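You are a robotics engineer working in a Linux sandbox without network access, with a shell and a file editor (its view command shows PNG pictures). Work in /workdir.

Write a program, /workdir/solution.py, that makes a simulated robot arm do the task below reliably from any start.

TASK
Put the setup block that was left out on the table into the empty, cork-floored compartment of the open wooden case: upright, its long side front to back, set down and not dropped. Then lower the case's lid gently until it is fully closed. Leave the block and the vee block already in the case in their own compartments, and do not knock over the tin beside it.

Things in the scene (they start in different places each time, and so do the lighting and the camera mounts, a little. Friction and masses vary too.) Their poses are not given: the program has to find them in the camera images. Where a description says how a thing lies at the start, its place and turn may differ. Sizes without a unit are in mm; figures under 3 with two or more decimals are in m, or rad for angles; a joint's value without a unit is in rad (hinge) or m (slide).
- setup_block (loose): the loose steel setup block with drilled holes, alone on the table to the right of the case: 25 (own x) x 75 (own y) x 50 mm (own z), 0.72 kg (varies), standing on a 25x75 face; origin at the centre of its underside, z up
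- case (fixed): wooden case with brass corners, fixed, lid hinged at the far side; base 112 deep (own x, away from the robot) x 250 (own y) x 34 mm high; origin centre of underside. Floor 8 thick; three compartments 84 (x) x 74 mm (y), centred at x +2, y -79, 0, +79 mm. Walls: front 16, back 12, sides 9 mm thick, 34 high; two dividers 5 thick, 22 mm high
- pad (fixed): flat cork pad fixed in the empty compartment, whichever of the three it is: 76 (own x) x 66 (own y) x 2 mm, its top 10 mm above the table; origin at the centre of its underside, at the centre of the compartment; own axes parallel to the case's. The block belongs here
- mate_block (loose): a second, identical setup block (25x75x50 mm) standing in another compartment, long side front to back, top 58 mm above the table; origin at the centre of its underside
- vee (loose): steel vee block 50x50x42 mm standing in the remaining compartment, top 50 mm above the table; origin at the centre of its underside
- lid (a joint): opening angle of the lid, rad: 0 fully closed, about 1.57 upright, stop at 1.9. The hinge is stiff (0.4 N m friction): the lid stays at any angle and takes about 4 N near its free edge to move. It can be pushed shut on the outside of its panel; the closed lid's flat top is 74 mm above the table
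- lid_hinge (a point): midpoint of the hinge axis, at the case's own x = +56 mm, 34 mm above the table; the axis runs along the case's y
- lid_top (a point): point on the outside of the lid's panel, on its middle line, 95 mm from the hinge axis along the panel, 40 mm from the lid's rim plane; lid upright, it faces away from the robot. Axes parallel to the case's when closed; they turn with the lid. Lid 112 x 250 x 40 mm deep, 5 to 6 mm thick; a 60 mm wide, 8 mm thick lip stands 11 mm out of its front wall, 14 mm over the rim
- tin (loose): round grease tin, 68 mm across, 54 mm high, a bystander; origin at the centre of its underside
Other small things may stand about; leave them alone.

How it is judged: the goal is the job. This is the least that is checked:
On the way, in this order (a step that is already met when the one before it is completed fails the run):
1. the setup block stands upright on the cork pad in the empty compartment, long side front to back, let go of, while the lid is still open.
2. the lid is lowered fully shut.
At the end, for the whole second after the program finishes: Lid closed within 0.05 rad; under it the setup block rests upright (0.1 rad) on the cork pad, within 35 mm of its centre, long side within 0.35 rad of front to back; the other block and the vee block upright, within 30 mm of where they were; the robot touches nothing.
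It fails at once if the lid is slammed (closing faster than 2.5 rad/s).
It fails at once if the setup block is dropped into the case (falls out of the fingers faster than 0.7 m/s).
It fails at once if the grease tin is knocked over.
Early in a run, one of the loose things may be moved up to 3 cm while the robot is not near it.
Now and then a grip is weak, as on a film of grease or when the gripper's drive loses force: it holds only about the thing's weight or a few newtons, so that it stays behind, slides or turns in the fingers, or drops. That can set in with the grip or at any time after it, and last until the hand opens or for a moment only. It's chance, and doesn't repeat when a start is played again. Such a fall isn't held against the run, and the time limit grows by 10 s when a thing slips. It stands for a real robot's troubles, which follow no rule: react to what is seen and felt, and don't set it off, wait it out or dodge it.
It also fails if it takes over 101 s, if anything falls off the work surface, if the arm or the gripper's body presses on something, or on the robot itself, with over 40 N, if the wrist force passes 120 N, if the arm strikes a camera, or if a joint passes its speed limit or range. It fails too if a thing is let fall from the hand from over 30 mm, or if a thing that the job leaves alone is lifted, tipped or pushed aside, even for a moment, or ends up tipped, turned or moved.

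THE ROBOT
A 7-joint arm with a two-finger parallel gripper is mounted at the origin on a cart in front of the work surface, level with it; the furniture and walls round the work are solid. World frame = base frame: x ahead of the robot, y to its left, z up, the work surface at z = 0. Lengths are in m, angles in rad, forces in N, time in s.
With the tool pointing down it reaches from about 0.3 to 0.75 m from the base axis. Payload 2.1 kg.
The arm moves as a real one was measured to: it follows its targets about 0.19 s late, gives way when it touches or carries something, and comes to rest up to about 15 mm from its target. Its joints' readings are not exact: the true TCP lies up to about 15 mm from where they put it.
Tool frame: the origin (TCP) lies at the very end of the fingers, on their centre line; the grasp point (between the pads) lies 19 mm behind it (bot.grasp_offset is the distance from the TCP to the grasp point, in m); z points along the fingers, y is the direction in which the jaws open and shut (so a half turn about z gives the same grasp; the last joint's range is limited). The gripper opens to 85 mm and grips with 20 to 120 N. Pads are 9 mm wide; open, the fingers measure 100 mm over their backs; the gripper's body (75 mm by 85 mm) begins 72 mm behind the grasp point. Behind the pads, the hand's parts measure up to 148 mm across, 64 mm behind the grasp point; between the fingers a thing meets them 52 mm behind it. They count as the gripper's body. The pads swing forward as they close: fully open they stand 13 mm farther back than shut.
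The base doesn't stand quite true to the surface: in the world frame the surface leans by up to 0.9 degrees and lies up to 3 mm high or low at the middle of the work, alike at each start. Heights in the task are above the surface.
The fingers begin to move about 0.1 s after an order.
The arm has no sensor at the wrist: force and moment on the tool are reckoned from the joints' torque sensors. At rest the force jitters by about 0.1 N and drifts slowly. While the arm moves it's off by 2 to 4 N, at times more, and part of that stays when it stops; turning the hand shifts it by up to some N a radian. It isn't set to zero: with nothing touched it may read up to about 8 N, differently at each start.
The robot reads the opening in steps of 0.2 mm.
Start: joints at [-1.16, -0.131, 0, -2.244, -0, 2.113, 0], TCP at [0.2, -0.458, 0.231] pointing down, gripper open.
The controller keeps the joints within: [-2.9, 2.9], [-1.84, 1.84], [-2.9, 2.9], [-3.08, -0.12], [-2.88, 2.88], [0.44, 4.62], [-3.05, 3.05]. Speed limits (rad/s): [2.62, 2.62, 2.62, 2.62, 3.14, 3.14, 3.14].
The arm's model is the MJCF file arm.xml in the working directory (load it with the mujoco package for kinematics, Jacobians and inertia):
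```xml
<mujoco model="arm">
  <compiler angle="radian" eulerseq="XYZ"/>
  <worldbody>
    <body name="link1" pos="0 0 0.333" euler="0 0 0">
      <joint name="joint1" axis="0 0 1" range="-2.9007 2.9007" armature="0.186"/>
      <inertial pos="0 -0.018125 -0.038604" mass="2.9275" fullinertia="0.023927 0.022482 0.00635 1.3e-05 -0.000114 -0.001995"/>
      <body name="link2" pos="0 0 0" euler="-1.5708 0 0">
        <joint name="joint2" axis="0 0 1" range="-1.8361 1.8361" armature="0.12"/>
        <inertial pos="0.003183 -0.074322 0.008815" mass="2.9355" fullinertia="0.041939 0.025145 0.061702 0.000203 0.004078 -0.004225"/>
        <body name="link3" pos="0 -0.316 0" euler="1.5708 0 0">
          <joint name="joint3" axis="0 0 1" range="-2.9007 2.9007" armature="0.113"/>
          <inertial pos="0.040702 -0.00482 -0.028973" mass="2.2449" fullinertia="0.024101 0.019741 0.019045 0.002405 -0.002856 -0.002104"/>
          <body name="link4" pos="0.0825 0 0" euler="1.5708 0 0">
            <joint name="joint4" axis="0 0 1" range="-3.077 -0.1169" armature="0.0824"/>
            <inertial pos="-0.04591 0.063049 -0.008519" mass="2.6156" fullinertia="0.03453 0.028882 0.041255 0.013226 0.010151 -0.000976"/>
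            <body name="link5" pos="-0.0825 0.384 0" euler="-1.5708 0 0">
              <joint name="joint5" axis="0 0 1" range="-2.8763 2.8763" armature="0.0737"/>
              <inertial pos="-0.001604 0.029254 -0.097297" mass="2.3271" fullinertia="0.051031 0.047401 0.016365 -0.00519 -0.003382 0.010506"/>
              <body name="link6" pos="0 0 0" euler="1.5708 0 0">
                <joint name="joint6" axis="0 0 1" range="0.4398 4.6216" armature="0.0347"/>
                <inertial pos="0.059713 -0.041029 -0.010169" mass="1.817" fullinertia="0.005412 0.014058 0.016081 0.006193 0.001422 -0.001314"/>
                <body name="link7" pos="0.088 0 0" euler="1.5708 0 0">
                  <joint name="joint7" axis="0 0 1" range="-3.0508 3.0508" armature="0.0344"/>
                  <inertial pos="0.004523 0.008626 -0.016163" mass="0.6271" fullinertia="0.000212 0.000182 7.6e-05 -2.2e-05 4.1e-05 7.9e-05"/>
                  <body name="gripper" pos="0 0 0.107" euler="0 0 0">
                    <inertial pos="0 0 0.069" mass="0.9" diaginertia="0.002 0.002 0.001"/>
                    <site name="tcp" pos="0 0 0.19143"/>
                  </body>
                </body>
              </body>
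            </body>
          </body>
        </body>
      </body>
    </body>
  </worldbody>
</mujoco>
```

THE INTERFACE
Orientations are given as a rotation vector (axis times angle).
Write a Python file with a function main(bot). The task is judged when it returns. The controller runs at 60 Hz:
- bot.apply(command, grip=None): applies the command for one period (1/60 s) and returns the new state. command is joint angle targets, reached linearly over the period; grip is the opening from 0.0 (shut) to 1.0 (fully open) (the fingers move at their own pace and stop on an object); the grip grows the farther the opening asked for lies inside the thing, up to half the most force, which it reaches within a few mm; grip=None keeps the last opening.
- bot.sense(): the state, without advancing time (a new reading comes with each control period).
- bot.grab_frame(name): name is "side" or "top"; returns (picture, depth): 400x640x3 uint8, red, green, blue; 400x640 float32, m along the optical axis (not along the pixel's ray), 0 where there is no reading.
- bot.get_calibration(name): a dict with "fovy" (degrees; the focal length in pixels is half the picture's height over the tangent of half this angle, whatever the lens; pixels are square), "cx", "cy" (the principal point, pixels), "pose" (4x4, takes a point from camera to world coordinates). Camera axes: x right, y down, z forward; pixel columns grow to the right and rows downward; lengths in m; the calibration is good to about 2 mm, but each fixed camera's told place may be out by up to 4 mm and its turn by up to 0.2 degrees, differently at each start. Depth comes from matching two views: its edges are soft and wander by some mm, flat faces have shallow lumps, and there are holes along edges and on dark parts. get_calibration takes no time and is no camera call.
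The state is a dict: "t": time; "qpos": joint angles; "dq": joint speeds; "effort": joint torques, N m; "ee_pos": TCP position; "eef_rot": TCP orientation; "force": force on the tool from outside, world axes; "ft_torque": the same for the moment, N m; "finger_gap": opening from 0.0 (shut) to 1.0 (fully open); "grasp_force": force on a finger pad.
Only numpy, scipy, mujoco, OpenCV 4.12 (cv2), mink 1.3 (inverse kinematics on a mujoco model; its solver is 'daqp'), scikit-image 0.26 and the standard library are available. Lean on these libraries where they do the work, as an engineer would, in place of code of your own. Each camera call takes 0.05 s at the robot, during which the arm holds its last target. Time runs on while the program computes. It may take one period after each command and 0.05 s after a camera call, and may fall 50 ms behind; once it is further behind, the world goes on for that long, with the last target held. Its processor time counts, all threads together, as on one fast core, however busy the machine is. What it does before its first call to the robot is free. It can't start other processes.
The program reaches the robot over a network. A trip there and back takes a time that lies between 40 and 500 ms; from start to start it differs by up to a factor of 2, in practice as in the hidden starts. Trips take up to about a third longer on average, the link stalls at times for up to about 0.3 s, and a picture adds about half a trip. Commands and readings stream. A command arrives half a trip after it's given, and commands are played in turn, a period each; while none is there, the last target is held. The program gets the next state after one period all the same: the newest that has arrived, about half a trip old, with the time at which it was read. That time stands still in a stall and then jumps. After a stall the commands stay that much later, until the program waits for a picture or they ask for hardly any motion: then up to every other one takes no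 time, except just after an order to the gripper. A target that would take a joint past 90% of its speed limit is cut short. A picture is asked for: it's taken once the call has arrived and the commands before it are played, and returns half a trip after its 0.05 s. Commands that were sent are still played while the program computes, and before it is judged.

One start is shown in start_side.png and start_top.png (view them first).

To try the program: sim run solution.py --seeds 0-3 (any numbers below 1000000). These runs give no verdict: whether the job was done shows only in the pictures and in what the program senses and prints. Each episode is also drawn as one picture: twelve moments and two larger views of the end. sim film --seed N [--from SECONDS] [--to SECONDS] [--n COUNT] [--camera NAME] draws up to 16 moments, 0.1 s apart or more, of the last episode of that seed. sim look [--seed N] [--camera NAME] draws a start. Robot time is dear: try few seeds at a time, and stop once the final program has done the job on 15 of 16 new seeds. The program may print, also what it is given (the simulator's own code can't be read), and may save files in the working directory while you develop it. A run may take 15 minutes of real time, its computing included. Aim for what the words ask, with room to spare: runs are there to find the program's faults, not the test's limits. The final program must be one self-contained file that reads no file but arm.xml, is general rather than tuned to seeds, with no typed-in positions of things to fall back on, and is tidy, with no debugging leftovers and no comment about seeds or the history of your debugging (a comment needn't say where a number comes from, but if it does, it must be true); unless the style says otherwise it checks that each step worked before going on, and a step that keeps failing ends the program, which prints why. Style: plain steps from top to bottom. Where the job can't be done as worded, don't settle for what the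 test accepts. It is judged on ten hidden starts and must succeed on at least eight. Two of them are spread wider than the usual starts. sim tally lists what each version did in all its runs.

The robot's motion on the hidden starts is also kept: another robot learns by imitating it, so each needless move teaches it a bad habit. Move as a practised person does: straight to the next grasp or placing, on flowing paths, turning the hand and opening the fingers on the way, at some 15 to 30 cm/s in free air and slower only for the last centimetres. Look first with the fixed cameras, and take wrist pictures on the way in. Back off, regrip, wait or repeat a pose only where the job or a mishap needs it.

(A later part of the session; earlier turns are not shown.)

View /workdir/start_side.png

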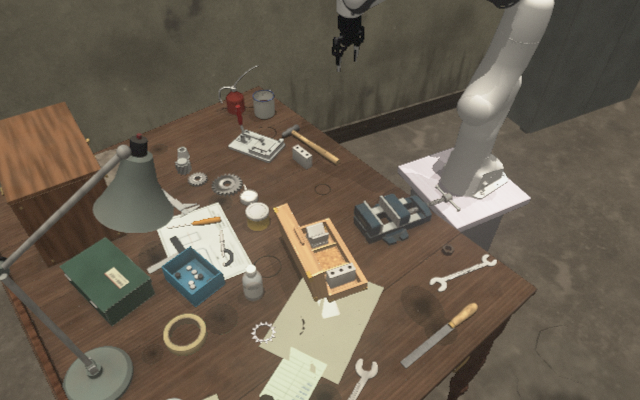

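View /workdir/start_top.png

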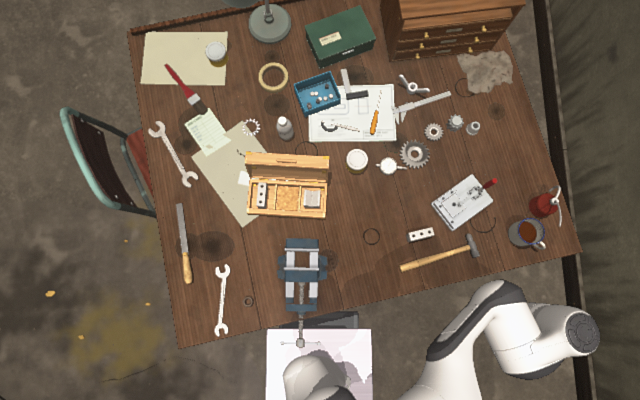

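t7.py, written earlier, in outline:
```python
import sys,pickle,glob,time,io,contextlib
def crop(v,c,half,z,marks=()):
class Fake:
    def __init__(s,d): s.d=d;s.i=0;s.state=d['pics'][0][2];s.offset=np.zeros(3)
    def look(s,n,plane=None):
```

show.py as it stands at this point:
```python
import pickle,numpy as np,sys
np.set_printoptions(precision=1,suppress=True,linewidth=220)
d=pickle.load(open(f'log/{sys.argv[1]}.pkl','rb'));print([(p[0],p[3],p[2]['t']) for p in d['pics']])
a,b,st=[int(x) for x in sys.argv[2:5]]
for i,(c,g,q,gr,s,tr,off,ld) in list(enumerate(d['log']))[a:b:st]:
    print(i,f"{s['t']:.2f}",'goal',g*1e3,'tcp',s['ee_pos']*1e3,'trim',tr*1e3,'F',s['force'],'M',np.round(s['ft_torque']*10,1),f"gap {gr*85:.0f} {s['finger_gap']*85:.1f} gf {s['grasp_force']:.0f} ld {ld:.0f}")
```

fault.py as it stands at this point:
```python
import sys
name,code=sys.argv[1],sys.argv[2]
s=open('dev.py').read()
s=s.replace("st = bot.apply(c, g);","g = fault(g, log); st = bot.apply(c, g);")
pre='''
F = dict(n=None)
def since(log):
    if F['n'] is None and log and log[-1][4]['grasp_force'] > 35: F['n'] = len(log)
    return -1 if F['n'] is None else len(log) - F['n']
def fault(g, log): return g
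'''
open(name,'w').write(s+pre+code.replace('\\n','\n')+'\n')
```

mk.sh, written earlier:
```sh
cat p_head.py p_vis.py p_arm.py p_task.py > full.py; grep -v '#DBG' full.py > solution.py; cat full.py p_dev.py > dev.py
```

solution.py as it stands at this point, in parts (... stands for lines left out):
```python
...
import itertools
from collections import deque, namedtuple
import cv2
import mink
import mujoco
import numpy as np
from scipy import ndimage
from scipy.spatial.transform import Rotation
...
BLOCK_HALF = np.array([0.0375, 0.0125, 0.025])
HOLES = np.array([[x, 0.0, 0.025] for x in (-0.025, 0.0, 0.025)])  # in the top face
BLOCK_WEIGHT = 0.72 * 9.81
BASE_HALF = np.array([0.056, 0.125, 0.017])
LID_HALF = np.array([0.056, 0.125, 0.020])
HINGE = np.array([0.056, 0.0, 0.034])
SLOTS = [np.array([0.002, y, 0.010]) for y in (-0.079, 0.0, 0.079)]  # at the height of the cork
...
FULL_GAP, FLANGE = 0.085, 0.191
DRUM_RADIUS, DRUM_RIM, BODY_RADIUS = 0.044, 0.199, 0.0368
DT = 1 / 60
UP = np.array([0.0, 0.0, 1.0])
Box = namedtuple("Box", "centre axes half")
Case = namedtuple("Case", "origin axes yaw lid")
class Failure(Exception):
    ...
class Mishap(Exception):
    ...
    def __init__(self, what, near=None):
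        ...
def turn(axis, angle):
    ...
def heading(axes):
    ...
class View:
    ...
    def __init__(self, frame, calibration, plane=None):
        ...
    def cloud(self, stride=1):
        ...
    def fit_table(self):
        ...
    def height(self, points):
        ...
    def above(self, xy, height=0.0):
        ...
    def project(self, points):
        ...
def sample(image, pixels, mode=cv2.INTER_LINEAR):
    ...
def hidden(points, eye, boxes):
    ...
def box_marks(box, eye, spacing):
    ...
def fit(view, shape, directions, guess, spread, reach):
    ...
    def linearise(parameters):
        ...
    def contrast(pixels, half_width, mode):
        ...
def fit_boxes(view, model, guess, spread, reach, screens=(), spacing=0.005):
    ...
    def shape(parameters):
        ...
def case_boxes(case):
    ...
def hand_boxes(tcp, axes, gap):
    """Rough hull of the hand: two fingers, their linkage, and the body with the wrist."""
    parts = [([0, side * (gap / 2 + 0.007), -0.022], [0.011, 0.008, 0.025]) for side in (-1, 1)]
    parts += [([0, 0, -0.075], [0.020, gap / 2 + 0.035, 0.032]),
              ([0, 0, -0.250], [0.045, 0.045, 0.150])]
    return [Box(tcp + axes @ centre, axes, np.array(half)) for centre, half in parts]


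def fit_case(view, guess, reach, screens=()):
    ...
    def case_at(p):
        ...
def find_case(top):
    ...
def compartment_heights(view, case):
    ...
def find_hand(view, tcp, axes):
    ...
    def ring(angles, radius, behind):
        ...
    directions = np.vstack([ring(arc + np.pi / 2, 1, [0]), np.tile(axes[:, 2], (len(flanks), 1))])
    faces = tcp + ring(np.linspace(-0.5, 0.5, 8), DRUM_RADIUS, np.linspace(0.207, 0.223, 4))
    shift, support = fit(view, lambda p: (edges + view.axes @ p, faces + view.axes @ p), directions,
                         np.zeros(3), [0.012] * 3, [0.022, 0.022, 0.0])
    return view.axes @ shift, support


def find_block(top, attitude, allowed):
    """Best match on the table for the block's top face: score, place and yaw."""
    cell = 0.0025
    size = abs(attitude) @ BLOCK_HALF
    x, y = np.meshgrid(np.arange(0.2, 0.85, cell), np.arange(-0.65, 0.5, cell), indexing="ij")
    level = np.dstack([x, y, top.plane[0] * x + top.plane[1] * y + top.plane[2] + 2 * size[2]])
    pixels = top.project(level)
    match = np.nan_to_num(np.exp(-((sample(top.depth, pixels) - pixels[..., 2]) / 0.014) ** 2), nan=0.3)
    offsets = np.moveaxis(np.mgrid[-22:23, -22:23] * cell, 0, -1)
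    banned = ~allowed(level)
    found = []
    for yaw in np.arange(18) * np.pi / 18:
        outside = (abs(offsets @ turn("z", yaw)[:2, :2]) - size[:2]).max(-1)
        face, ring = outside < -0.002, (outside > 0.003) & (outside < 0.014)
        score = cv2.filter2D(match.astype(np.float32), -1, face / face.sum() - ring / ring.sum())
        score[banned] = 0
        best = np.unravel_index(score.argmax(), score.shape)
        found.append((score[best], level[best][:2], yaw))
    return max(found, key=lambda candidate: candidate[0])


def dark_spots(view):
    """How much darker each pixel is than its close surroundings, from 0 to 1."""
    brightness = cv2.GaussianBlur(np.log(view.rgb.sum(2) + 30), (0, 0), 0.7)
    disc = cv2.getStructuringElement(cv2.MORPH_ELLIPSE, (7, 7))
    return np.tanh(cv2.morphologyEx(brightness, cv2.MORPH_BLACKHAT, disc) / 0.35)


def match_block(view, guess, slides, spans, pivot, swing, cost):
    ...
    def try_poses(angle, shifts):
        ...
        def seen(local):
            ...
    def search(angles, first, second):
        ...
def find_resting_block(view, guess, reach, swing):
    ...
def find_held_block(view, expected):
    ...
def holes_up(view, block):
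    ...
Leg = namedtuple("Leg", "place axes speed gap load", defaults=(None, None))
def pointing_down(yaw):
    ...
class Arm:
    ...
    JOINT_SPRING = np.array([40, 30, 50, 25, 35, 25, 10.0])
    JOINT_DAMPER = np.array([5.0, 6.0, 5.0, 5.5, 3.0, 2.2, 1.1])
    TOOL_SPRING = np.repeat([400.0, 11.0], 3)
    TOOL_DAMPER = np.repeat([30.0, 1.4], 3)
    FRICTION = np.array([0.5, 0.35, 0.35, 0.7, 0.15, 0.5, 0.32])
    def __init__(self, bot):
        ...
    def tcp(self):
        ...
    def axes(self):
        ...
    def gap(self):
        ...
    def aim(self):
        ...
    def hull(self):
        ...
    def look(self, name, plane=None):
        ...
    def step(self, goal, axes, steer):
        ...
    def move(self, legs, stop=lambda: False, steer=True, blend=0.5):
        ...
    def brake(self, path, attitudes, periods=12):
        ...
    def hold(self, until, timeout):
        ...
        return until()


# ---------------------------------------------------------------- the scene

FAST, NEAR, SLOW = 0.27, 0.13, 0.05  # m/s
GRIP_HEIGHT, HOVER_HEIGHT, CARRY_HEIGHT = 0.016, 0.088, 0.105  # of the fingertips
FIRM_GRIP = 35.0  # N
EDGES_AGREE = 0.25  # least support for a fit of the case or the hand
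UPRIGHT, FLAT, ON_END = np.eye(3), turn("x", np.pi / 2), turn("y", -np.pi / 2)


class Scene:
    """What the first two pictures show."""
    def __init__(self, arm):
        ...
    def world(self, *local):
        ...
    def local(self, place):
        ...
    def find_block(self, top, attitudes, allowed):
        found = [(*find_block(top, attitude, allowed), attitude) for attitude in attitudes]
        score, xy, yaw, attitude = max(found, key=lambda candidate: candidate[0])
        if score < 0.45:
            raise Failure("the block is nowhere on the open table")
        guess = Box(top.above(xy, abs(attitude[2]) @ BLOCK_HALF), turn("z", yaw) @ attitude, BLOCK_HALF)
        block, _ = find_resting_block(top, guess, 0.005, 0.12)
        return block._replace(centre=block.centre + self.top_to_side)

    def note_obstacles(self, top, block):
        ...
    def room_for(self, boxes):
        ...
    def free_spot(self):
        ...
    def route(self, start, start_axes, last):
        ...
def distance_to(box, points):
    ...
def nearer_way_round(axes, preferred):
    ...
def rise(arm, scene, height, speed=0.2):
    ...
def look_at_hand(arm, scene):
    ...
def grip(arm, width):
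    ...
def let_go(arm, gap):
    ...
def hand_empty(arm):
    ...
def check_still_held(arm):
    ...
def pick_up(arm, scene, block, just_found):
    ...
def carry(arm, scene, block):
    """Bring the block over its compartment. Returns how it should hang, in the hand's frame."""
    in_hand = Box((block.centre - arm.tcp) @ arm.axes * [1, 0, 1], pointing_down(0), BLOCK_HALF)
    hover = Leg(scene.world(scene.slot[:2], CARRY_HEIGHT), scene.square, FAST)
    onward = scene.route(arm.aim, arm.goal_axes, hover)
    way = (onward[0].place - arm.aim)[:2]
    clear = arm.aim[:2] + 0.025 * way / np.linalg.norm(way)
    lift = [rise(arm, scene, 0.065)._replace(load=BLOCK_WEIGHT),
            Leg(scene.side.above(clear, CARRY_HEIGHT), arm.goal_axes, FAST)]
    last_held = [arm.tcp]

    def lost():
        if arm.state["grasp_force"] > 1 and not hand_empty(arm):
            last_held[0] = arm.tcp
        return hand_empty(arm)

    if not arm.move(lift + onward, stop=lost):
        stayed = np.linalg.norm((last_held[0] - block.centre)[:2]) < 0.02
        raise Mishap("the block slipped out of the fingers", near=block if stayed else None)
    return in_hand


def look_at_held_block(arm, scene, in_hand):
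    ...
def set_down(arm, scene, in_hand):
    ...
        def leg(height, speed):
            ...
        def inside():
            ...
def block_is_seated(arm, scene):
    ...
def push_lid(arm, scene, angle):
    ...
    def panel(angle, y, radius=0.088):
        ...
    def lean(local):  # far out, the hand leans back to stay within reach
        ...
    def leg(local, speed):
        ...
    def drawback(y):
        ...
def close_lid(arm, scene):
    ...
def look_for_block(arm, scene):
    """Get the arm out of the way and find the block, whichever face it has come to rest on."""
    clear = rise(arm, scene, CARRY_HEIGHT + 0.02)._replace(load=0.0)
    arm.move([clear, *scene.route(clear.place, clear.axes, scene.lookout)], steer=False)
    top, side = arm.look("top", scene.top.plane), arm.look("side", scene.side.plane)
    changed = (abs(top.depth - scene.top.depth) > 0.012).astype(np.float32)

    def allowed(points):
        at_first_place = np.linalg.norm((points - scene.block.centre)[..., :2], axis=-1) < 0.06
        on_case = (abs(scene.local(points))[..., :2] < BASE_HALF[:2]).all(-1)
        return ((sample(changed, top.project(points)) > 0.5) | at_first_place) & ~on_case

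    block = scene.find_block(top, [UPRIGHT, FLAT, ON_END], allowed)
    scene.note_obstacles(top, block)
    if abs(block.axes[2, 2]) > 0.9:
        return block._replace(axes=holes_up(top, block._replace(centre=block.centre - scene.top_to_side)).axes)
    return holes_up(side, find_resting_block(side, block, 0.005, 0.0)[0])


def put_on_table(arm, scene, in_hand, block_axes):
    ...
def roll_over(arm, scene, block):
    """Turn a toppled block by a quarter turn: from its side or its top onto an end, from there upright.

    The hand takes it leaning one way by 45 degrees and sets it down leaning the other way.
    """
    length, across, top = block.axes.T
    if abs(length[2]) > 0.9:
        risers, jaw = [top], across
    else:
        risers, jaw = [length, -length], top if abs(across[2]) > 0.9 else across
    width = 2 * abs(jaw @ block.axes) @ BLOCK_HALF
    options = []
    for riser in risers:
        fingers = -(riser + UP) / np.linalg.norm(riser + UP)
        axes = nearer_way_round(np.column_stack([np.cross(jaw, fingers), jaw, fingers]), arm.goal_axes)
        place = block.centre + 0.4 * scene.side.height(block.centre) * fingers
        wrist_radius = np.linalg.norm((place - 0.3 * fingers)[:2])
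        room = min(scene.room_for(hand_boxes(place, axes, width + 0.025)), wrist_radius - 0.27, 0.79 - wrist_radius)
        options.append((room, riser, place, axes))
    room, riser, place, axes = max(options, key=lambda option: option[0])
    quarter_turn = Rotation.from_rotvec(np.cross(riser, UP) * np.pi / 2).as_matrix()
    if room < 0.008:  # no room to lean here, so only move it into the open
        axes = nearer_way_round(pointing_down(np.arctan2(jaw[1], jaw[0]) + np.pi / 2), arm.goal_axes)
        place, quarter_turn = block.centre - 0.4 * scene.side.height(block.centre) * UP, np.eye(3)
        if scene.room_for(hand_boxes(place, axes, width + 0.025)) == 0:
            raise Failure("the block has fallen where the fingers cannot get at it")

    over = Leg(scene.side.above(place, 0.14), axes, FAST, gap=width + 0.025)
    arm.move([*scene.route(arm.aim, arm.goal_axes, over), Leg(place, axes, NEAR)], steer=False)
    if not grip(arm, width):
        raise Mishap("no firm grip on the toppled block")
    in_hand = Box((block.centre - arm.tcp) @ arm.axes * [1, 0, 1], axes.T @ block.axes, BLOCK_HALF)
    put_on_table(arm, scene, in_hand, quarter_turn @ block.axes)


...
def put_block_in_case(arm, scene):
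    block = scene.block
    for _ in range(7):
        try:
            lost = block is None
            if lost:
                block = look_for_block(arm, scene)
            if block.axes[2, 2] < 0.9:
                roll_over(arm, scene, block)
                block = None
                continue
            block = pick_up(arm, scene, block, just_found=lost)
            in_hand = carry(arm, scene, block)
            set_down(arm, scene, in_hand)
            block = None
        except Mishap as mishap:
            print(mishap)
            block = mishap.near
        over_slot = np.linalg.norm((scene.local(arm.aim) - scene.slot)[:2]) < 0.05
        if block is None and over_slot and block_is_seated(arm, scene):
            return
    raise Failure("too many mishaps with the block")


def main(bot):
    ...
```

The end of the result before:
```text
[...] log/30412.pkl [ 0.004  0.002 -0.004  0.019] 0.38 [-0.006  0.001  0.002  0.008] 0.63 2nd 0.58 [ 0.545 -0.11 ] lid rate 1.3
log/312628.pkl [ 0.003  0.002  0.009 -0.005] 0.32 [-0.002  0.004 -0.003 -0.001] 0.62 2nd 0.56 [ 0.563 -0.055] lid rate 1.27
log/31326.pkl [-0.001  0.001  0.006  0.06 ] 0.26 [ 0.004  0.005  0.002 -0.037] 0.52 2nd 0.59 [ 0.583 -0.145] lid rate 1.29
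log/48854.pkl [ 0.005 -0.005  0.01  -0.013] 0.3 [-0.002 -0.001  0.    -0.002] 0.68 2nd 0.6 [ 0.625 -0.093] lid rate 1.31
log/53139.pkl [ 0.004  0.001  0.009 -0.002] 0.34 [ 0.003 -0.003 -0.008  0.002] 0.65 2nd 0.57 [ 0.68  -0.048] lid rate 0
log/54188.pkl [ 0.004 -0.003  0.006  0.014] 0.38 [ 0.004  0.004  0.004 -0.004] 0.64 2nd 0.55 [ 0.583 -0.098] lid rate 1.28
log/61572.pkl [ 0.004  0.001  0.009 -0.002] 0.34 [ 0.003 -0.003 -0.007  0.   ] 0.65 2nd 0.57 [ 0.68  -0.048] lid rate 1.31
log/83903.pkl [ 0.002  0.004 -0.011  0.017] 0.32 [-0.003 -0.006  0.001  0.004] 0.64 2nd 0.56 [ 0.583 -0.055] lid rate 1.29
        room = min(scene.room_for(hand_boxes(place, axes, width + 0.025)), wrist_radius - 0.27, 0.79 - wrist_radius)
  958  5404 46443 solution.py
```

```bash
cd /workdir; python - <<'E'
s=open('p_vis.py').read()
s=s.replace('''def find_block(top, attitude, allowed):
    """Best match on the table for the block's top face: score, place and yaw."""''','''def block_candidates(top, attitude, allowed):
    """The few places where the depth picture best shows the block's upper face, as blocks."""''')
a=s.index("    banned = ~allowed(level)");b=s.index("def dark_spots")
s=s[:a]+'''    yaws = np.arange(18) * np.pi / 18
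    scores = []
    for yaw in yaws:
        outside = (abs(offsets @ turn("z", yaw)[:2, :2]) - size[:2]).max(-1)
        face, ring = outside < -0.002, (outside > 0.003) & (outside < 0.014)
        scores.append(cv2.filter2D(match.astype(np.float32), -1, face / face.sum() - ring / ring.sum()))
    best = np.max(scores, axis=0) * allowed(level)
    for _ in range(3):
        peak = np.unravel_index(best.argmax(), best.shape)
        if best[peak] < 0.45:
            return
        yaw = yaws[np.argmax([score[peak] for score in scores])]
        yield best[peak], Box(level[peak] - size[2] * UP, turn("z", yaw) @ attitude, BLOCK_HALF)
        best[np.hypot(x - x[peak], y - y[peak]) < 0.05] = 0


'''+s[b:]
open('p_vis.py','w').write(s)
s=open('p_task.py').read()
a=s.index("        found = [(*find_block");b=s.index("        return block._replace(centre=block.centre + self.top_to_side)")
s=s[:a]+'''        found = []
        for attitude in attitudes:
            for score, guess in block_candidates(top, attitude, allowed):
                block, support = find_resting_block(top, guess, 0.005, 0.12)
                found.append((score + support, block))
        print('block', [(round(float(f[0]), 2), f[1].centre.round(3)) for f in found])  #DBG
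        score, block = max(found, key=lambda candidate: candidate[0], default=(0, None))
        if score < 1.5:
            raise Failure("the block is nowhere on the open table")
'''+s[b:]
s=s.replace('''        room = min(scene.room_for(hand_boxes(place, axes, width + 0.025)), wrist_radius - 0.27, 0.79 - wrist_radius)
''','''        room = min(scene.room_for(hand_boxes(place, axes, width + 0.025)),
                   wrist_radius - 0.27, 0.79 - wrist_radius)
''')
open('p_task.py','w').write(s)
E
sh mk.sh; cat > t10.py <<'E'
exec(open('t9.py').read().split('_fc=')[0].replace('solution.py','full.py'))
for f in sorted(glob.glob('log/*')):
    d=pickle.load(open(f,'rb'));t=time.process_time();sc=Scene(Fake(d));print('   ',round(time.process_time()-t,2))
    for p in d['pics'][2:]:
        if p[0]=='top':
            top=View(p[1],d['cal']['top'],sc.top.plane);ch=(abs(top.depth-sc.top.depth)>.012).astype('f4');print(' later',end=' ')
            print(sc.find_block(top,[UPRIGHT,FLAT,ON_END],lambda P:(sample(ch,top.project(P))>.5)|(np.linalg.norm((P-sc.block.centre)[...,:2],axis=-1)<.06)).axes[2])
E
OMP_NUM_THREADS=1 python t10.py | grep -v ^case; grep -n '^def \|^class ' solution.py
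```

```text
block [(2.39, array([ 0.536, -0.246,  0.02 ])), (1.35, array([ 0.61 , -0.145,  0.019]))]
    3.36
 later block [(2.09, array([0.58 , 0.148, 0.02 ])), (2.1, array([ 0.463, -0.128,  0.008])), (1.33, array([0.767, 0.104, 0.03 ])), (1.42, array([0.309, 0.082, 0.035]))]
[0. 1. 0.]
 later block [(1.66, array([0.563, 0.153, 0.02 ])), (2.09, array([ 0.463, -0.255,  0.033]))]
[1. 0. 0.]
 later block [(2.39, array([ 0.463, -0.247,  0.021])), (1.22, array([ 0.63 , -0.131,  0.019]))]
[0. 0. 1.]
block [(2.3, array([ 0.499, -0.247,  0.029])), (1.25, array([ 0.576, -0.171,  0.029]))]
    2.21
block [(2.42, array([ 0.587, -0.234,  0.024])), (1.34, array([ 0.677, -0.01 ,  0.023]))]
    1.22
block [(2.42, array([ 0.462, -0.144,  0.03 ])), (1.33, array([ 0.658, -0.022,  0.029]))]
    0.85
block [(2.22, array([ 0.563, -0.142,  0.024])), (1.4, array([ 0.659, -0.02 ,  0.023]))]
    2.36
block [(2.27, array([ 0.464, -0.112,  0.021])), (1.36, array([ 0.643, -0.027,  0.02 ]))]
    2.4
block [(2.53, array([ 0.518, -0.292,  0.026])), (1.3, array([ 0.607, -0.032,  0.026]))]
    2.04
 later block [(2.22, array([ 0.441, -0.122,  0.014])), (1.29, array([0.772, 0.107, 0.038])), (1.42, array([0.402, 0.087, 0.039]))]
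[-0.  1.  0.]
 later block [(1.23, array([ 0.614, -0.018,  0.026])), (2.15, array([ 0.474, -0.198,  0.039])), (1.38, array([0.772, 0.108, 0.038]))]
[ 1. -0. -0.]
 later block [(2.49, array([ 0.479, -0.196,  0.026])), (1.31, array([ 0.604, -0.017,  0.026])), (1.85, array([0.405, 0.029, 0.039]))]
[ 0. -0.  1.]
block [(2.55, array([ 0.454, -0.275,  0.023])), (1.4, array([ 0.59 , -0.144,  0.022]))]
    0.88
block [(2.31, array([ 0.476, -0.305,  0.021])), (1.33, array([ 0.544, -0.107,  0.021])), (1.26, array([ 0.432, -0.617,  0.021]))]
    1.87
 later block [(2.33, array([ 0.48 , -0.132,  0.021])), (2.03, array([0.58 , 0.085, 0.021])), (1.38, array([0.32 , 0.062, 0.035])), (1.6, array([0.405, 0.059, 0.035]))]
[-0.  0.  1.]
block [(2.44, array([ 0.649, -0.124,  0.015])), (1.36, array([ 0.57 , -0.055,  0.016]))]
    0.98
block [(2.55, array([ 0.454, -0.275,  0.023])), (1.4, array([ 0.59 , -0.144,  0.022]))]
    2.33
block [(2.54, array([ 0.465, -0.203,  0.024])), (1.37, array([ 0.62 , -0.091,  0.022])), (1.21, array([ 0.43 , -0.617,  0.024]))]
    2.92
block [(2.45, array([ 0.442, -0.243,  0.023])), (1.43, array([ 0.679, -0.044,  0.022]))]
    1.01
block [(2.34, array([ 0.527, -0.212,  0.023])), (1.25, array([ 0.59 , -0.093,  0.023])), (1.27, array([ 0.44 , -0.625,  0.023]))]
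    2.12
 later block [(2.37, array([ 0.513, -0.219,  0.023])), (1.29, array([0.773, 0.108, 0.034]))]
[0. 0. 1.]
block [(2.45, array([ 0.442, -0.243,  0.023])), (1.43, array([ 0.679, -0.044,  0.022]))]
    2.25
block [(2.35, array([ 0.512, -0.12 ,  0.025])), (1.28, array([ 0.58 , -0.047,  0.024]))]
    3.07
37:class Failure(Exception):
41:class Mishap(Exception):
49:def turn(axis, angle):
53:def heading(axes):
59:class View:
101:def sample(image, pixels, mode=cv2.INTER_LINEAR):
105:def hidden(points, eye, boxes):
116:def box_marks(box, eye, spacing):
140:def fit(view, shape, directions, guess, spread, reach):
195:def fit_boxes(view, model, guess, spread, reach, screens=(), spacing=0.005):
217:def case_boxes(case):
224:def hand_boxes(tcp, axes, gap):
232:def fit_case(view, guess, reach, screens=()):
242:def find_case(top):
272:def compartment_heights(view, case):
279:def find_hand(view, tcp, axes):
298:def block_candidates(top, attitude, allowed):
323:def dark_spots(view):
330:def match_block(view, guess, slides, spans, pivot, swing, cost):
384:def find_resting_block(view, guess, reach, swing):
390:def find_held_block(view, expected):
406:def holes_up(view, block):
420:def pointing_down(yaw):
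424:class Arm:
561:class Scene:
630:def distance_to(box, points):
636:def nearer_way_round(axes, preferred):
641:def rise(arm, scene, height, speed=0.2):
646:def look_at_hand(arm, scene):
655:def grip(arm, width):
666:def let_go(arm, gap):
672:def hand_empty(arm):
676:def check_still_held(arm):
683:def pick_up(arm, scene, block, just_found):
709:def carry(arm, scene, block):
731:def look_at_held_block(arm, scene, in_hand):
744:def set_down(arm, scene, in_hand):
781:def block_is_seated(arm, scene):
809:def push_lid(arm, scene, angle):
841:def close_lid(arm, scene):
857:def look_for_block(arm, scene):
876:def put_on_table(arm, scene, in_hand, block_axes):
895:def roll_over(arm, scene, block):
933:def put_block_in_case(arm, scene):
957:def main(bot):
```

```bash
cd /workdir; python - <<'E'
s=open('p_task.py').read()
s=s.replace("changed = (abs(top.depth - scene.top.depth) > 0.012).astype(np.float32)","changed = cv2.blur((abs(top.depth - scene.top.depth) > 0.012).astype(np.float32), (7, 7))")
s=s.replace("top.project(points)) > 0.5)","top.project(points)) > 0.7)")
open('p_task.py','w').write(s)
E
sh mk.sh; sed -i 's/ch=(abs(top.depth-sc.top.depth)>.012).astype(.f4.)/ch=cv2.blur((abs(top.depth-sc.top.depth)>.012).astype("f4"),(7,7))/; s/>.5)|/>.7)|/' t10.py;  OMP_NUM_THREADS=1 python t10.py | grep later; sim run solution.py --seeds 100-107
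```

```text
 later block [(2.1, array([ 0.463, -0.128,  0.008]))]
 later block [(2.09, array([ 0.463, -0.255,  0.033]))]
 later block [(2.39, array([ 0.463, -0.247,  0.021]))]
 later block [(2.22, array([ 0.441, -0.122,  0.014]))]
 later block [(2.15, array([ 0.474, -0.198,  0.039]))]
 later block [(2.49, array([ 0.479, -0.196,  0.026]))]
 later block [(2.33, array([ 0.48 , -0.132,  0.021]))]
 later block [(2.37, array([ 0.513, -0.219,  0.023]))]
seed 100: ran (20.32 s, 1.79 s of it while the program computed)
  peaks (forces smoothed over 0.04 s; joint_speed as a share of its limit): {'wrist_N': 16.49, 'joint_speed': 0.39}
  printed:
    done: the block is in its compartment and the lid is shut
seed 101: ran (20.82 s, 2.15 s of it while the program computed)
  peaks (forces smoothed over 0.04 s; joint_speed as a share of its limit): {'wrist_N': 13.09, 'joint_speed': 0.49}
  printed:
    done: the block is in its compartment and the lid is shut
seed 102: ran (21.39 s, 1.69 s of it while the program computed)
  peaks (forces smoothed over 0.04 s; joint_speed as a share of its limit): {'wrist_N': 12.31, 'joint_speed': 0.38}
  printed:
    done: the block is in its compartment and the lid is shut
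seed 103: ran (20.76 s, 1.54 s of it while the program computed)
  peaks (forces smoothed over 0.04 s; joint_speed as a share of its limit): {'wrist_N': 14.96, 'joint_speed': 0.48}
  printed:
    done: the block is in its compartment and the lid is shut
seed 104: ran (21.43 s, 1.51 s of it while the program computed)
  peaks (forces smoothed over 0.04 s; joint_speed as a share of its limit): {'wrist_N': 15.36, 'joint_speed': 0.38}
  printed:
    done: the block is in its compartment and the lid is shut
seed 105: ran (30.62 s, 3.12 s of it while the program computed)
  peaks (forces smoothed over 0.04 s; joint_speed as a share of its limit): {'wrist_N': 15.31, 'joint_speed': 0.4}
  printed:
    the block is not under the hand
    done: the block is in its compartment and the lid is shut
seed 106: ran (20.86 s, 1.71 s of it while the program computed)
  peaks (forces smoothed over 0.04 s; joint_speed as a share of its limit): {'wrist_N': 15.74, 'joint_speed': 0.45}
  printed:
    done: the block is in its compartment and the lid is shut
seed 107: ran (20.08 s, 1.38 s of it while the program computed)
  peaks (forces smoothed over 0.04 s; joint_speed as a share of its limit): {'wrist_N': 16.63, 'joint_speed': 0.4}
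  printed:
    done: the block is in its compartment and the lid is shut
seed 100 drawn, picture: /workdir/pics/film_48_100.png
seed 101 drawn, picture: /workdir/pics/film_48_101.png
seed 102 drawn, picture: /workdir/pics/film_48_102.png
seed 103 drawn, picture: /workdir/pics/film_48_103.png
seed 104 drawn, picture: /workdir/pics/film_48_104.png
seed 105 drawn, picture: /workdir/pics/film_48_105.png
seed 106 drawn, picture: /workdir/pics/film_48_106.png
seed 107 drawn, picture: /workdir/pics/film_48_107.png
8 run
```

```bash
cd /workdir; sim run dev.py --seeds 105 | tee o.txt; n=$(grep -o 'log/[0-9]*' o.txt | cut -d/ -f2); cat > t11.py <<E
from t7 import *
d=pickle.load(open('log/$n.pkl','rb'));a=Fake(d);sc=Scene(a);v=a.look('side',sc.side.plane);b,s=find_resting_block(v,sc.block,.04,.24);print(s)
cv2.imwrite('a.png',np.hstack([crop(sc.top,sc.top.project(sc.block.centre),(50,50),6),crop(sc.side,v.project(b.centre),(50,50),6,[(sc.block,(255,0,0))]),crop(v,v.project(b.centre),(50,50),6,[(b,(255,0,0))])]))
E
python t11.py
```

View /workdir/a.png

```text
seed 105: ran (30.84 s, 3.43 s of it while the program computed)
  peaks (forces smoothed over 0.04 s; joint_speed as a share of its limit): {'wrist_N': 17.64, 'joint_speed': 0.4}
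  printed:
    block [(2.46, array([ 0.569, -0.086,  0.021])), (1.35, array([ 0.711, -0.04 ,  0.02 ]))]
    case [ 0.5203  0.1021 -0.0003] 0.0008633418814761483 1.6377827593404166 0.6018294197929001 [ 0.002 -0.079  0.01 ]
    hand [-0.0012  0.0048  0.0019] 0.7879149573111935
    moved [ 0.012  -0.0275  0.0009] -0.2399921470928562 0.35200402
    the block is not under the hand
    block [(2.38, array([ 0.58 , -0.062,  0.021]))]
    holes 0.9604388
    hand [-0.0021  0.0026 -0.0006] 0.7729017784156368
    moved [ 0.007  -0.0235  0.0008] 0.0749973393134149 0.32964045
    grip 0.0234536299765808 50.22142193702166 [ 0.0001 -0.0019 -0.0004]
    hand [-0.001   0.0027  0.0004] 0.7450883096981863
    ranges [ 0.     -1.8333  0.001 ]
    held-exp [-0.0073  0.0004  0.0004] in hand [-0.0089 -0.0004 -0.0089] 0.8906981 pitch -9.161972018521326e-05
    set [-0.0003  0.0006  0.0005] 9.014823576193038
    seat 181 0.05734034730687721 [-0.0132  0.0036  0.0443]
    lid y -0.049999999999999996 0.0 [-3.7614 -0.3145 12.5466]
    end -0.0019890579893323008 0.47726842333459685
    done: the block is in its compartment and the lid is shut
    log/50017.pkl
seed 105 drawn, picture: /workdir/pics/film_49_105.png
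1 run
block [(2.46, array([ 0.6, -0.1,  0. ])), (1.35, array([ 0.7, -0. ,  0. ]))]
case [ 0.5  0.1 -0. ] 0.0008633418814761483 1.6377827593404166 0.6018294197929001 [ 0.  -0.1  0. ]
0.355375
```

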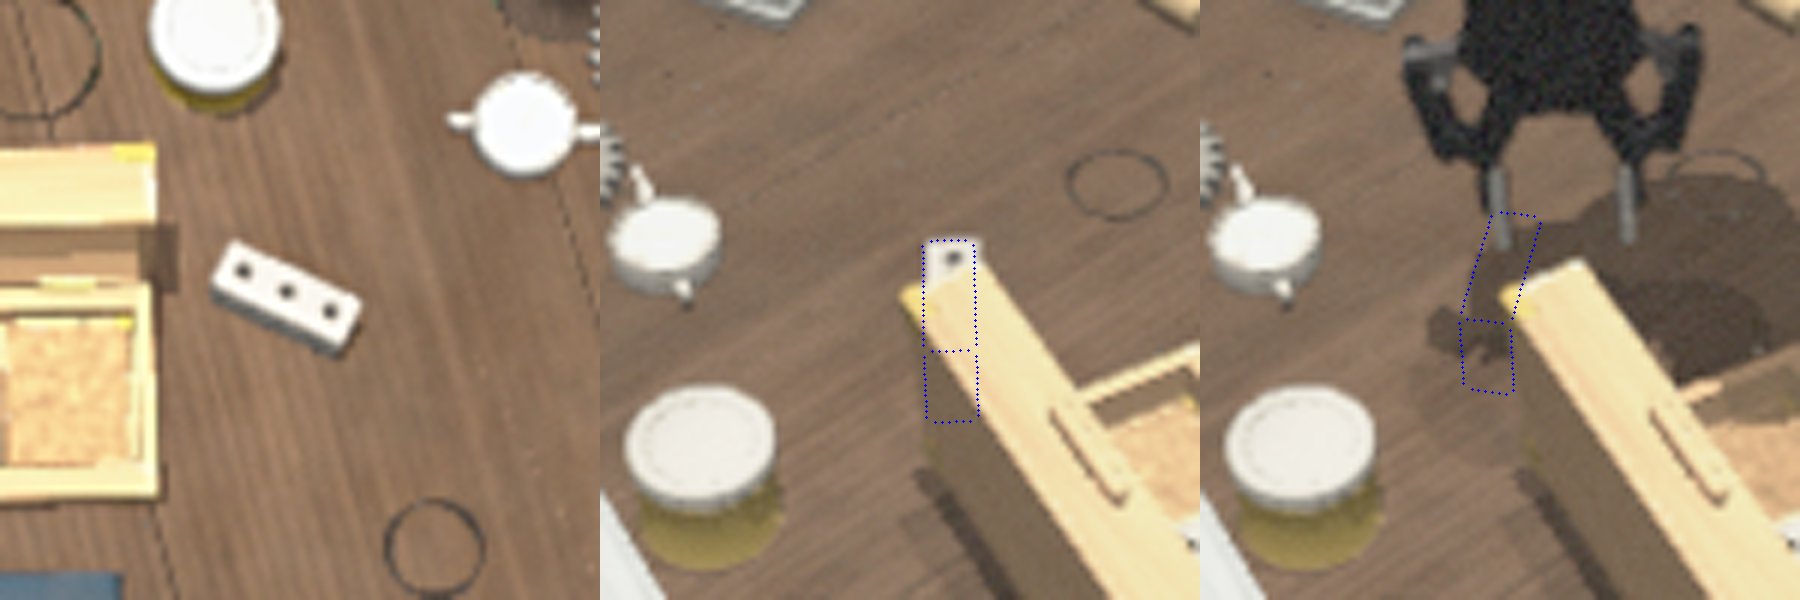

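```bash
cd /workdir; python show.py 50017 0 0 1; python show.py 50017 430 720 8; sim film --seed 105 --from 12 --to 19 --n 8 --camera top
```

```text
[('top', 0, 0.35), ('side', 0, 0.9), ('side', 151, 5.2083), ('top', 311, 8.5583), ('side', 311, 9.125), ('side', 467, 14.2167), ('side', 731, 19.3), ('side', 949, 23.7833), ('side', 1218, 29.2667)]
[('top', 0, 0.35), ('side', 0, 0.9), ('side', 151, 5.2083), ('top', 311, 8.5583), ('side', 311, 9.125), ('side', 467, 14.2167), ('side', 731, 19.3), ('side', 949, 23.7833), ('side', 1218, 29.2667)]
430 12.85 goal [ 517.2 -139.7  109.4] tcp [ 396.4 -260.7  153.2] trim [0. 0. 0.] F [ 2.3 -1.1  0.5] M [0.1 2.9 5.5] gap 50 50.0 gf 0 ld 0
438 12.98 goal [ 541.5 -114.8  100.2] tcp [ 420.3 -235.9  143.9] trim [0. 0. 0.] F [ 0.8 -1.7  0.8] M [0.4 1.3 3.7] gap 50 50.0 gf 0 ld 0
446 13.04 goal [564.  -91.8  91.7] tcp [ 430.9 -225.1  140. ] trim [0. 0. 0.] F [ 1.7 -1.6  0. ] M [1.6 1.5 5.1] gap 50 50.0 gf 0 ld 0
454 13.26 goal [577.  -78.5  86.8] tcp [ 470.3 -185.1  125.5] trim [0. 0. 0.] F [ 1.8 -1.9  1.9] M [-1.2  4.2  5.8] gap 50 50.0 gf 0 ld 0
462 13.38 goal [579.7 -75.7  85.8] tcp [ 493.1 -161.9  117. ] trim [0. 0. 0.] F [ 1.3 -1.9  1.6] M [-0.4  3.2  4.9] gap 50 50.0 gf 0 ld 0
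470 14.33 goal [579.7 -75.7  85.7] tcp [577.7 -75.8  83.5] trim [ 0.1 -0.   0.2] F [ 2.  -1.4  2.1] M [-1.8  5.7  4.8] gap 50 50.0 gf 0 ld 0
478 14.47 goal [579.8 -75.4  82.9] tcp [577.7 -75.8  83.5] trim [ 0.3 -0.   0.4] F [ 2.2 -1.   2.1] M [-1.3  5.7  4.7] gap 50 50.0 gf 0 ld 0
486 14.56 goal [580.3 -74.2  70.6] tcp [577.7 -75.8  83.5] trim [0.6 0.  0.4] F [ 2.1 -1.1  1.9] M [-1.4  5.5  4.6] gap 50 50.0 gf 0 ld 0
494 14.69 goal [580.5 -73.5  53.4] tcp [577.7 -75.8  83.5] trim [0.9 0.  0.4] F [ 2.  -1.1  2. ] M [-1.5  5.2  4.4] gap 50 50.0 gf 0 ld 0
502 14.89 goal [580.5 -73.5  36.1] tcp [577.4 -75.7  82.8] trim [1.2 0.1 0.5] F [ 2.1 -0.9  3. ] M [-2.   6.2  4.3] gap 50 50.0 gf 0 ld 0
510 14.98 goal [580.5 -73.5  21.5] tcp [577.4 -75.7  78.5] trim [1.5 0.2 0.5] F [ 3.2 -0.6  3.2] M [-2.6  7.7  5.2] gap 50 50.0 gf 0 ld 0
518 15.12 goal [580.5 -73.5  16.4] tcp [578.9 -75.3  64.9] trim [1.8 0.3 0.5] F [ 3.7 -1.1  1.4] M [-0.5  5.6  6.3] gap 50 50.0 gf 0 ld 0
526 15.24 goal [580.5 -73.5  16.3] tcp [579.7 -75.3  48.8] trim [1.9 0.5 0.5] F [ 3.9 -0.8  2.9] M [-3.3  9.1  6. ] gap 0 50.0 gf 0 ld 0
534 15.40 goal [580.5 -73.5  16.3] tcp [579.8 -75.2  28.1] trim [1.9 0.5 0.5] F [ 3.2 -0.5  1.8] M [-2.7  7.3  4.8] gap 0 50.0 gf 0 ld 0
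542 15.56 goal [580.5 -73.5  16.3] tcp [579.4 -75.2  16.1] trim [1.9 0.5 0.5] F [ 4.1 -1.9  1.4] M [-0.9  8.4  8.5] gap 0 50.0 gf 0 ld 0
550 15.66 goal [580.5 -73.5  16.3] tcp [579.5 -75.2  15.1] trim [1.9 0.5 0.5] F [ 3.5 -1.6  2.2] M [-1.2  8.4  7.5] gap 0 50.0 gf 0 ld 0
558 15.81 goal [580.5 -73.5  16.3] tcp [579.8 -75.3  15.4] trim [1.9 0.5 0.5] F [ 3.4 -1.7  1.9] M [-0.8  6.8  7.4] gap 0 46.4 gf 0 ld 0
566 15.90 goal [580.5 -73.5  16.3] tcp [579.8 -75.2  15.4] trim [1.9 0.5 0.5] F [ 3.2 -1.8  1.9] M [-0.7  6.9  7. ] gap 0 32.9 gf 0 ld 0
574 16.06 goal [580.5 -73.5  16.3] tcp [580.8 -75.3  16. ] trim [1.9 0.6 0.5] F [ 2.7 -2.3  2.5] M [-3.3  7.8  6.7] gap 0 23.3 gf 61 ld 2
582 16.18 goal [580.5 -73.5  18.7] tcp [580.8 -75.3  16. ] trim [1.9 0.8 0.5] F [ 2.7 -2.1  3. ] M [-2.2  7.8  7.2] gap 0 23.3 gf 61 ld 6
590 16.30 goal [580.5 -73.5  32.1] tcp [580.8 -75.3  16. ] trim [1.8 1.1 0.6] F [ 2.7 -2.2  3. ] M [-2.2  7.8  7.2] gap 0 23.3 gf 61 ld 7
598 16.48 goal [577.9 -73.9  56.8] tcp [580.8 -75.3  16. ] trim [1.8 1.3 0.6] F [ 2.7 -2.1  3. ] M [-2.4  7.9  7.3] gap 0 23.3 gf 61 ld 7
606 16.61 goal [567.7 -75.6  83.9] tcp [581.  -75.3  16.2] trim [1.7 1.6 0.6] F [ 3.9 -2.  -4.3] M [-1.8  4.9  7.2] gap 0 23.3 gf 60 ld 7
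614 16.76 goal [555.1 -77.6 101.3] tcp [580.4 -75.   20.7] trim [1.7 1.8 0.6] F [ 4.5 -0.6 -9.1] M [-1.   5.9  6.9] gap 0 23.3 gf 60 ld 7
622 16.87 goal [546.6 -79.  105.5] tcp [579.9 -74.8  34.4] trim [1.7 2.  0.7] F [ 3.8 -2.  -9.3] M [1.1 3.5 8.3] gap 0 23.3 gf 60 ld 7
630 16.93 goal [539.6 -80.2 105.6] tcp [579.2 -74.7  47. ] trim [1.8 2.1 0.7] F [ 4.  -1.4 -8.6] M [0.8 1.6 6.6] gap 0 23.3 gf 60 ld 7
638 17.07 goal [532.7 -81.3 105.7] tcp [572.9 -74.6  75.6] trim [1.8 2.2 0.6] F [ 4.2 -1.9 -6.5] M [1.7 2.4 8.1] gap 0 23.3 gf 60 ld 7
646 17.26 goal [525.8 -82.4 105.7] tcp [557.3 -76.   99.6] trim [1.7 2.1 0.4] F [ 3.8 -1.  -6.2] M [0.9 6.3 8.6] gap 0 23.3 gf 60 ld 7
654 17.41 goal [518.8 -83.5 105.8] tcp [547.1 -77.3 101.7] trim [1.8 1.9 0.6] F [ 3.6 -0.  -7.1] M [-1.4  4.7  6.8] gap 0 23.3 gf 60 ld 7
662 17.54 goal [512.8 -83.  105.8] tcp [539.8 -78.5 100.7] trim [1.9 1.7 1.1] F [ 4.1  0.8 -6.5] M [-4.1  5.2  7.5] gap 0 23.3 gf 60 ld 7
670 17.65 goal [510.6 -75.  105.8] tcp [534.3 -79.4  99.8] trim [1.9 1.5 1.8] F [ 2.2  1.1 -7.3] M [-2.7  2.   3.7] gap 0 23.3 gf 60 ld 7
678 17.73 goal [512.5 -59.4 105.8] tcp [530.5 -80.   99.5] trim [2.  1.3 2.7] F [ 2.4  1.5 -7.1] M [-3.9  2.8  4.8] gap 0 23.3 gf 60 ld 7
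686 17.94 goal [515.2 -41.9 105.7] tcp [520.8 -81.8 100. ] trim [2.  1.1 3.5] F [ 2.3  0.1 -6.8] M [-3.5  2.2  5.7] gap 0 23.3 gf 60 ld 7
694 18.07 goal [518.  -24.5 105.6] tcp [515.9 -80.1 100.8] trim [2.  0.8 4.2] F [ 1.1 -1.2 -7.8] M [-2.1  1.7  3.7] gap 0 23.3 gf 60 ld 7
702 18.23 goal [520.8  -7.1 105.6] tcp [515.3 -68.9 101.8] trim [1.6 0.7 4.8] F [-1.7 -2.1 -7. ] M [-1.8 -0.9 -2.6] gap 0 23.3 gf 60 ld 7
710 18.30 goal [523.4   9.1 105.5] tcp [516.6 -59.6 102. ] trim [1.1 0.8 5.3] F [-1.2 -1.8 -6.3] M [-2.  -4.1 -3.6] gap 0 23.3 gf 60 ld 7
718 18.37 goal [524.9  18.7 105.5] tcp [517.7 -50.4 102.1] trim [0.6 0.8 5.8] F [-1.3 -1.6 -6.8] M [-0.9 -3.4 -3.9] gap 0 23.3 gf 60 ld 7
picture: /workdir/pics/part_1_105.png
```

```bash
cd /workdir; python - <<'E'
s=open('p_task.py').read()
a=s.index("def pick_up(");b=s.index("    onward = scene.route(arm.aim, arm.goal_axes, hover)")
s=s[:a]+'''def grasp_axes(scene, block, preferred):
    """Fingers down across the block, leaning away from the lid if the hand would not clear its end."""
    lid = case_boxes(scene.case)[1]
    lid_end = lid.centre + (np.array(list(itertools.product(
        np.linspace(-1, 1, 15), [-1], np.linspace(-1, 1, 6)))) * lid.half) @ lid.axes.T
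    upright = nearer_way_round(pointing_down(heading(block.axes)), preferred)
    for lean in (0.0, 0.1, 0.2, 0.3):
        axes = Rotation.from_rotvec(scene.case.axes[:, 0] * lean).as_matrix() @ upright
        hull = hand_boxes(scene.side.above(block.centre, GRIP_HEIGHT), axes, GRIP_GAP)
        if min(distance_to(box, lid_end).min() for box in hull) > 0.007:
            break
    print('lean', lean, scene.local(block.centre))  #DBG
    # Hold it the way round in which the lean will be away from the lid again over the compartment.
    return axes * [-1, -1, 1] if axes[2, 0] < -0.11 else axes


def pick_up(arm, scene, block):
    """Stop short of the block, look again in case it has been moved, and grip it. Returns it."""
    axes = grasp_axes(scene, block, Rotation.from_matrix([arm.goal_axes, scene.square]).mean().as_matrix())
    # If the case hides the block from the side camera, stop where the top camera still sees it.
    outline = block.centre + box_marks(block, scene.side.eye, 0.005)[0] @ block.axes.T
    masked = hidden(outline, scene.side.eye, case_boxes(scene.case)).mean() > 0.15
    stop = block.centre - masked * 0.14 * scene.case.axes[:, 1]
    hover = Leg(scene.side.above(stop, HOVER_HEIGHT + masked * 0.02), axes, FAST, gap=GRIP_GAP, load=0.0)
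    arm.move(scene.route(arm.aim, arm.goal_axes, hover), steer=False)

    view, shift = look_at_hand(arm, scene), np.zeros(3)
    if masked:
        view, shift = arm.look("top", scene.top.plane), scene.top_to_side
    b0 = block  #DBG
    block = block._replace(centre=view.above(block.centre - shift, BLOCK_HALF[2]))
    block, support = find_resting_block(view, block, 0.04, 0.24)
    block = block._replace(centre=block.centre + shift)
    print('moved', masked, block.centre - b0.centre, heading(block.axes) - heading(b0.axes), support)  #DBG
    if support < (1.0 if masked else 0.75):
        raise Mishap("the block is not where it was")

    axes = grasp_axes(scene, block, axes)
    place = scene.side.above(block.centre, GRIP_HEIGHT) + 0.015 * (UP + axes[:, 2])
    way_in = [Leg(place - 0.07 * axes[:, 2], axes, 0.2)] if masked else []
    arm.move([*way_in, Leg(place - 0.05 * axes[:, 2], axes, NEAR), Leg(place, axes, NEAR)], blend=0.4)
    if not any(grip(arm, 2 * BLOCK_HALF[1]) for _ in range(2)):
        raise Mishap("no firm grip on the block", near=block)
    return block


def carry(arm, scene, block):
    """Bring the block over its compartment. Returns how it should hang, in the hand's frame."""
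    pitch = np.arctan2(arm.goal_axes[2, 0], -arm.goal_axes[2, 2])
    in_hand = Box((block.centre - arm.tcp) @ arm.axes * [1, 0, 1], pointing_down(0) @ turn("y", pitch),
                  BLOCK_HALF)
    hover = Leg(scene.world(scene.slot[:2], CARRY_HEIGHT), turn("z", scene.case.yaw) @ in_hand.axes.T, FAST)
'''+s[b:]
s=s.replace("FIRM_GRIP = 35.0","GRIP_GAP = 0.05\nFIRM_GRIP = 35.0")
s=s.replace('''            lost = block is None
            if lost:
''','''            if block is None:
''').replace(", just_found=lost","")
open('p_task.py','w').write(s)
s=open('p_vis.py').read()
s=s.replace('''              ([0, 0, -0.250], [0.045, 0.045, 0.150])]''','''              ([0, 0, -0.145], [0.0375, 0.0425, 0.054]), ([0, 0, -0.300], [0.045, 0.045, 0.100])]''').replace("their linkage, and the body with the wrist","their linkage, the body and the wrist")
open('p_vis.py','w').write(s)
E
sh mk.sh; python - <<'E'
exec(open('solution.py').read())
for p in (.2,-.2):
    A=turn('y',p)@pointing_down(0);pitch=np.arctan2(A[2,0],-A[2,2]);B=pointing_down(0)@turn('y',pitch)
    print((A@B).round(2),'tool x z',A[2,0],'fingers x',A[0,2])
E
python fault.py ff.py '_ga=grasp_axes\n_hb=hand_boxes\ndef grasp_axes(*a):\n    global hand_boxes\n    hand_boxes=lambda t,x,g:[b._replace(half=b.half+.018) for b in _hb(t,x,g)]\n    r=_ga(*a); hand_boxes=_hb; return r'
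sim run dev.py --seeds 105; sim run ff.py --seeds 105
```

```text
[[1. 0. 0.]
 [0. 1. 0.]
 [0. 0. 1.]] tool x z -0.19866933079506124 fingers x -0.19866933079506124
[[ 1.  0. -0.]
 [ 0.  1.  0.]
 [-0.  0.  1.]] tool x z 0.19866933079506124 fingers x 0.19866933079506124
seed 105: ran (22.37 s, 1.17 s of it while the program computed)
  peaks (forces smoothed over 0.04 s; joint_speed as a share of its limit): {'wrist_N': 17.1, 'joint_speed': 0.4}
  printed:
    block [(2.46, array([ 0.569, -0.086,  0.021])), (1.35, array([ 0.711, -0.04 ,  0.02 ]))]
    case [ 0.5203  0.1021 -0.0003] 0.0008633418814761483 1.6377827593404166 0.6018294197929001 [ 0.002 -0.079  0.01 ]
    lean 0.0 [ 0.0468 -0.1966  0.0241]
    hand [-0.0008  0.0044  0.    ] 0.7594434980052011
    moved True [ 0.0105  0.0235 -0.    ] 0.0 1.6113358
    lean 0.0 [ 0.0573 -0.1731  0.0242]
    grip 0.0234536299765808 46.14748609997196 [-0.001   0.0003  0.0045]
    hand [-0.0017  0.0014 -0.0007] 0.7062042270098904
    ranges [ 0.     -1.8483 -1.4126]
    held-exp [-0.0096  0.0007 -0.0002] in hand [-0.0097 -0.0007 -0.0042] 0.86301345 pitch 0.00129817965072881
    set [ 0.0002 -0.0018 -0.0011] 11.414955839049632
    seat 174 0.05782281755495605 [-0.0121  0.004   0.0436]
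    lid y -0.049999999999999996 0.0 [-5.4624 -0.285  15.7231]
    end -0.003912335651416346 0.4808827274170873
    done: the block is in its compartment and the lid is shut
    log/50017.pkl
seed 105 drawn, picture: /workdir/pics/film_50_105.png
1 run
seed 105: ran (23.43 s, 1.22 s of it while the program computed)
  peaks (forces smoothed over 0.04 s; joint_speed as a share of its limit): {'wrist_N': 15.28, 'joint_speed': 0.71}
  printed:
    block [(2.46, array([ 0.569, -0.086,  0.021])), (1.35, array([ 0.711, -0.04 ,  0.02 ]))]
    case [ 0.5203  0.1021 -0.0003] 0.0008633418814761483 1.6377827593404166 0.6018294197929001 [ 0.002 -0.079  0.01 ]
    lean 0.0 [ 0.0468 -0.1966  0.0241]
    hand [-0.0004  0.0051  0.0005] 0.7652706516633436
    moved True [ 0.0105  0.0235 -0.    ] 0.0 1.6112654
    lean 0.3 [ 0.0573 -0.1731  0.0242]
    grip 0.024994379391100708 43.51233808517608 [ 0.0009 -0.0036  0.0017]
    hand [-0.0034 -0.0018 -0.0041] 0.6637647428822077
    ranges [ 0.      0.3674 -7.6195]
    held-exp [-0.0012  0.0015 -0.0037] in hand [-0.0005 -0.0015 -0.0069] 1.0092931 pitch -0.004505631487584294
    set [-0.002   0.0017  0.001 ] 5.132069876012366
    seat 170 0.05825704315221686 [-0.0116  0.0071  0.0444]
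    lid y -0.049999999999999996 0.0 [-2.6021  0.2159  9.8418]
    end -0.0015573781511028918 0.4879048769888017
    done: the block is in its compartment and the lid is shut
    log/50017.pkl
seed 105 drawn, picture: /workdir/pics/film_51_105.png
1 run
```

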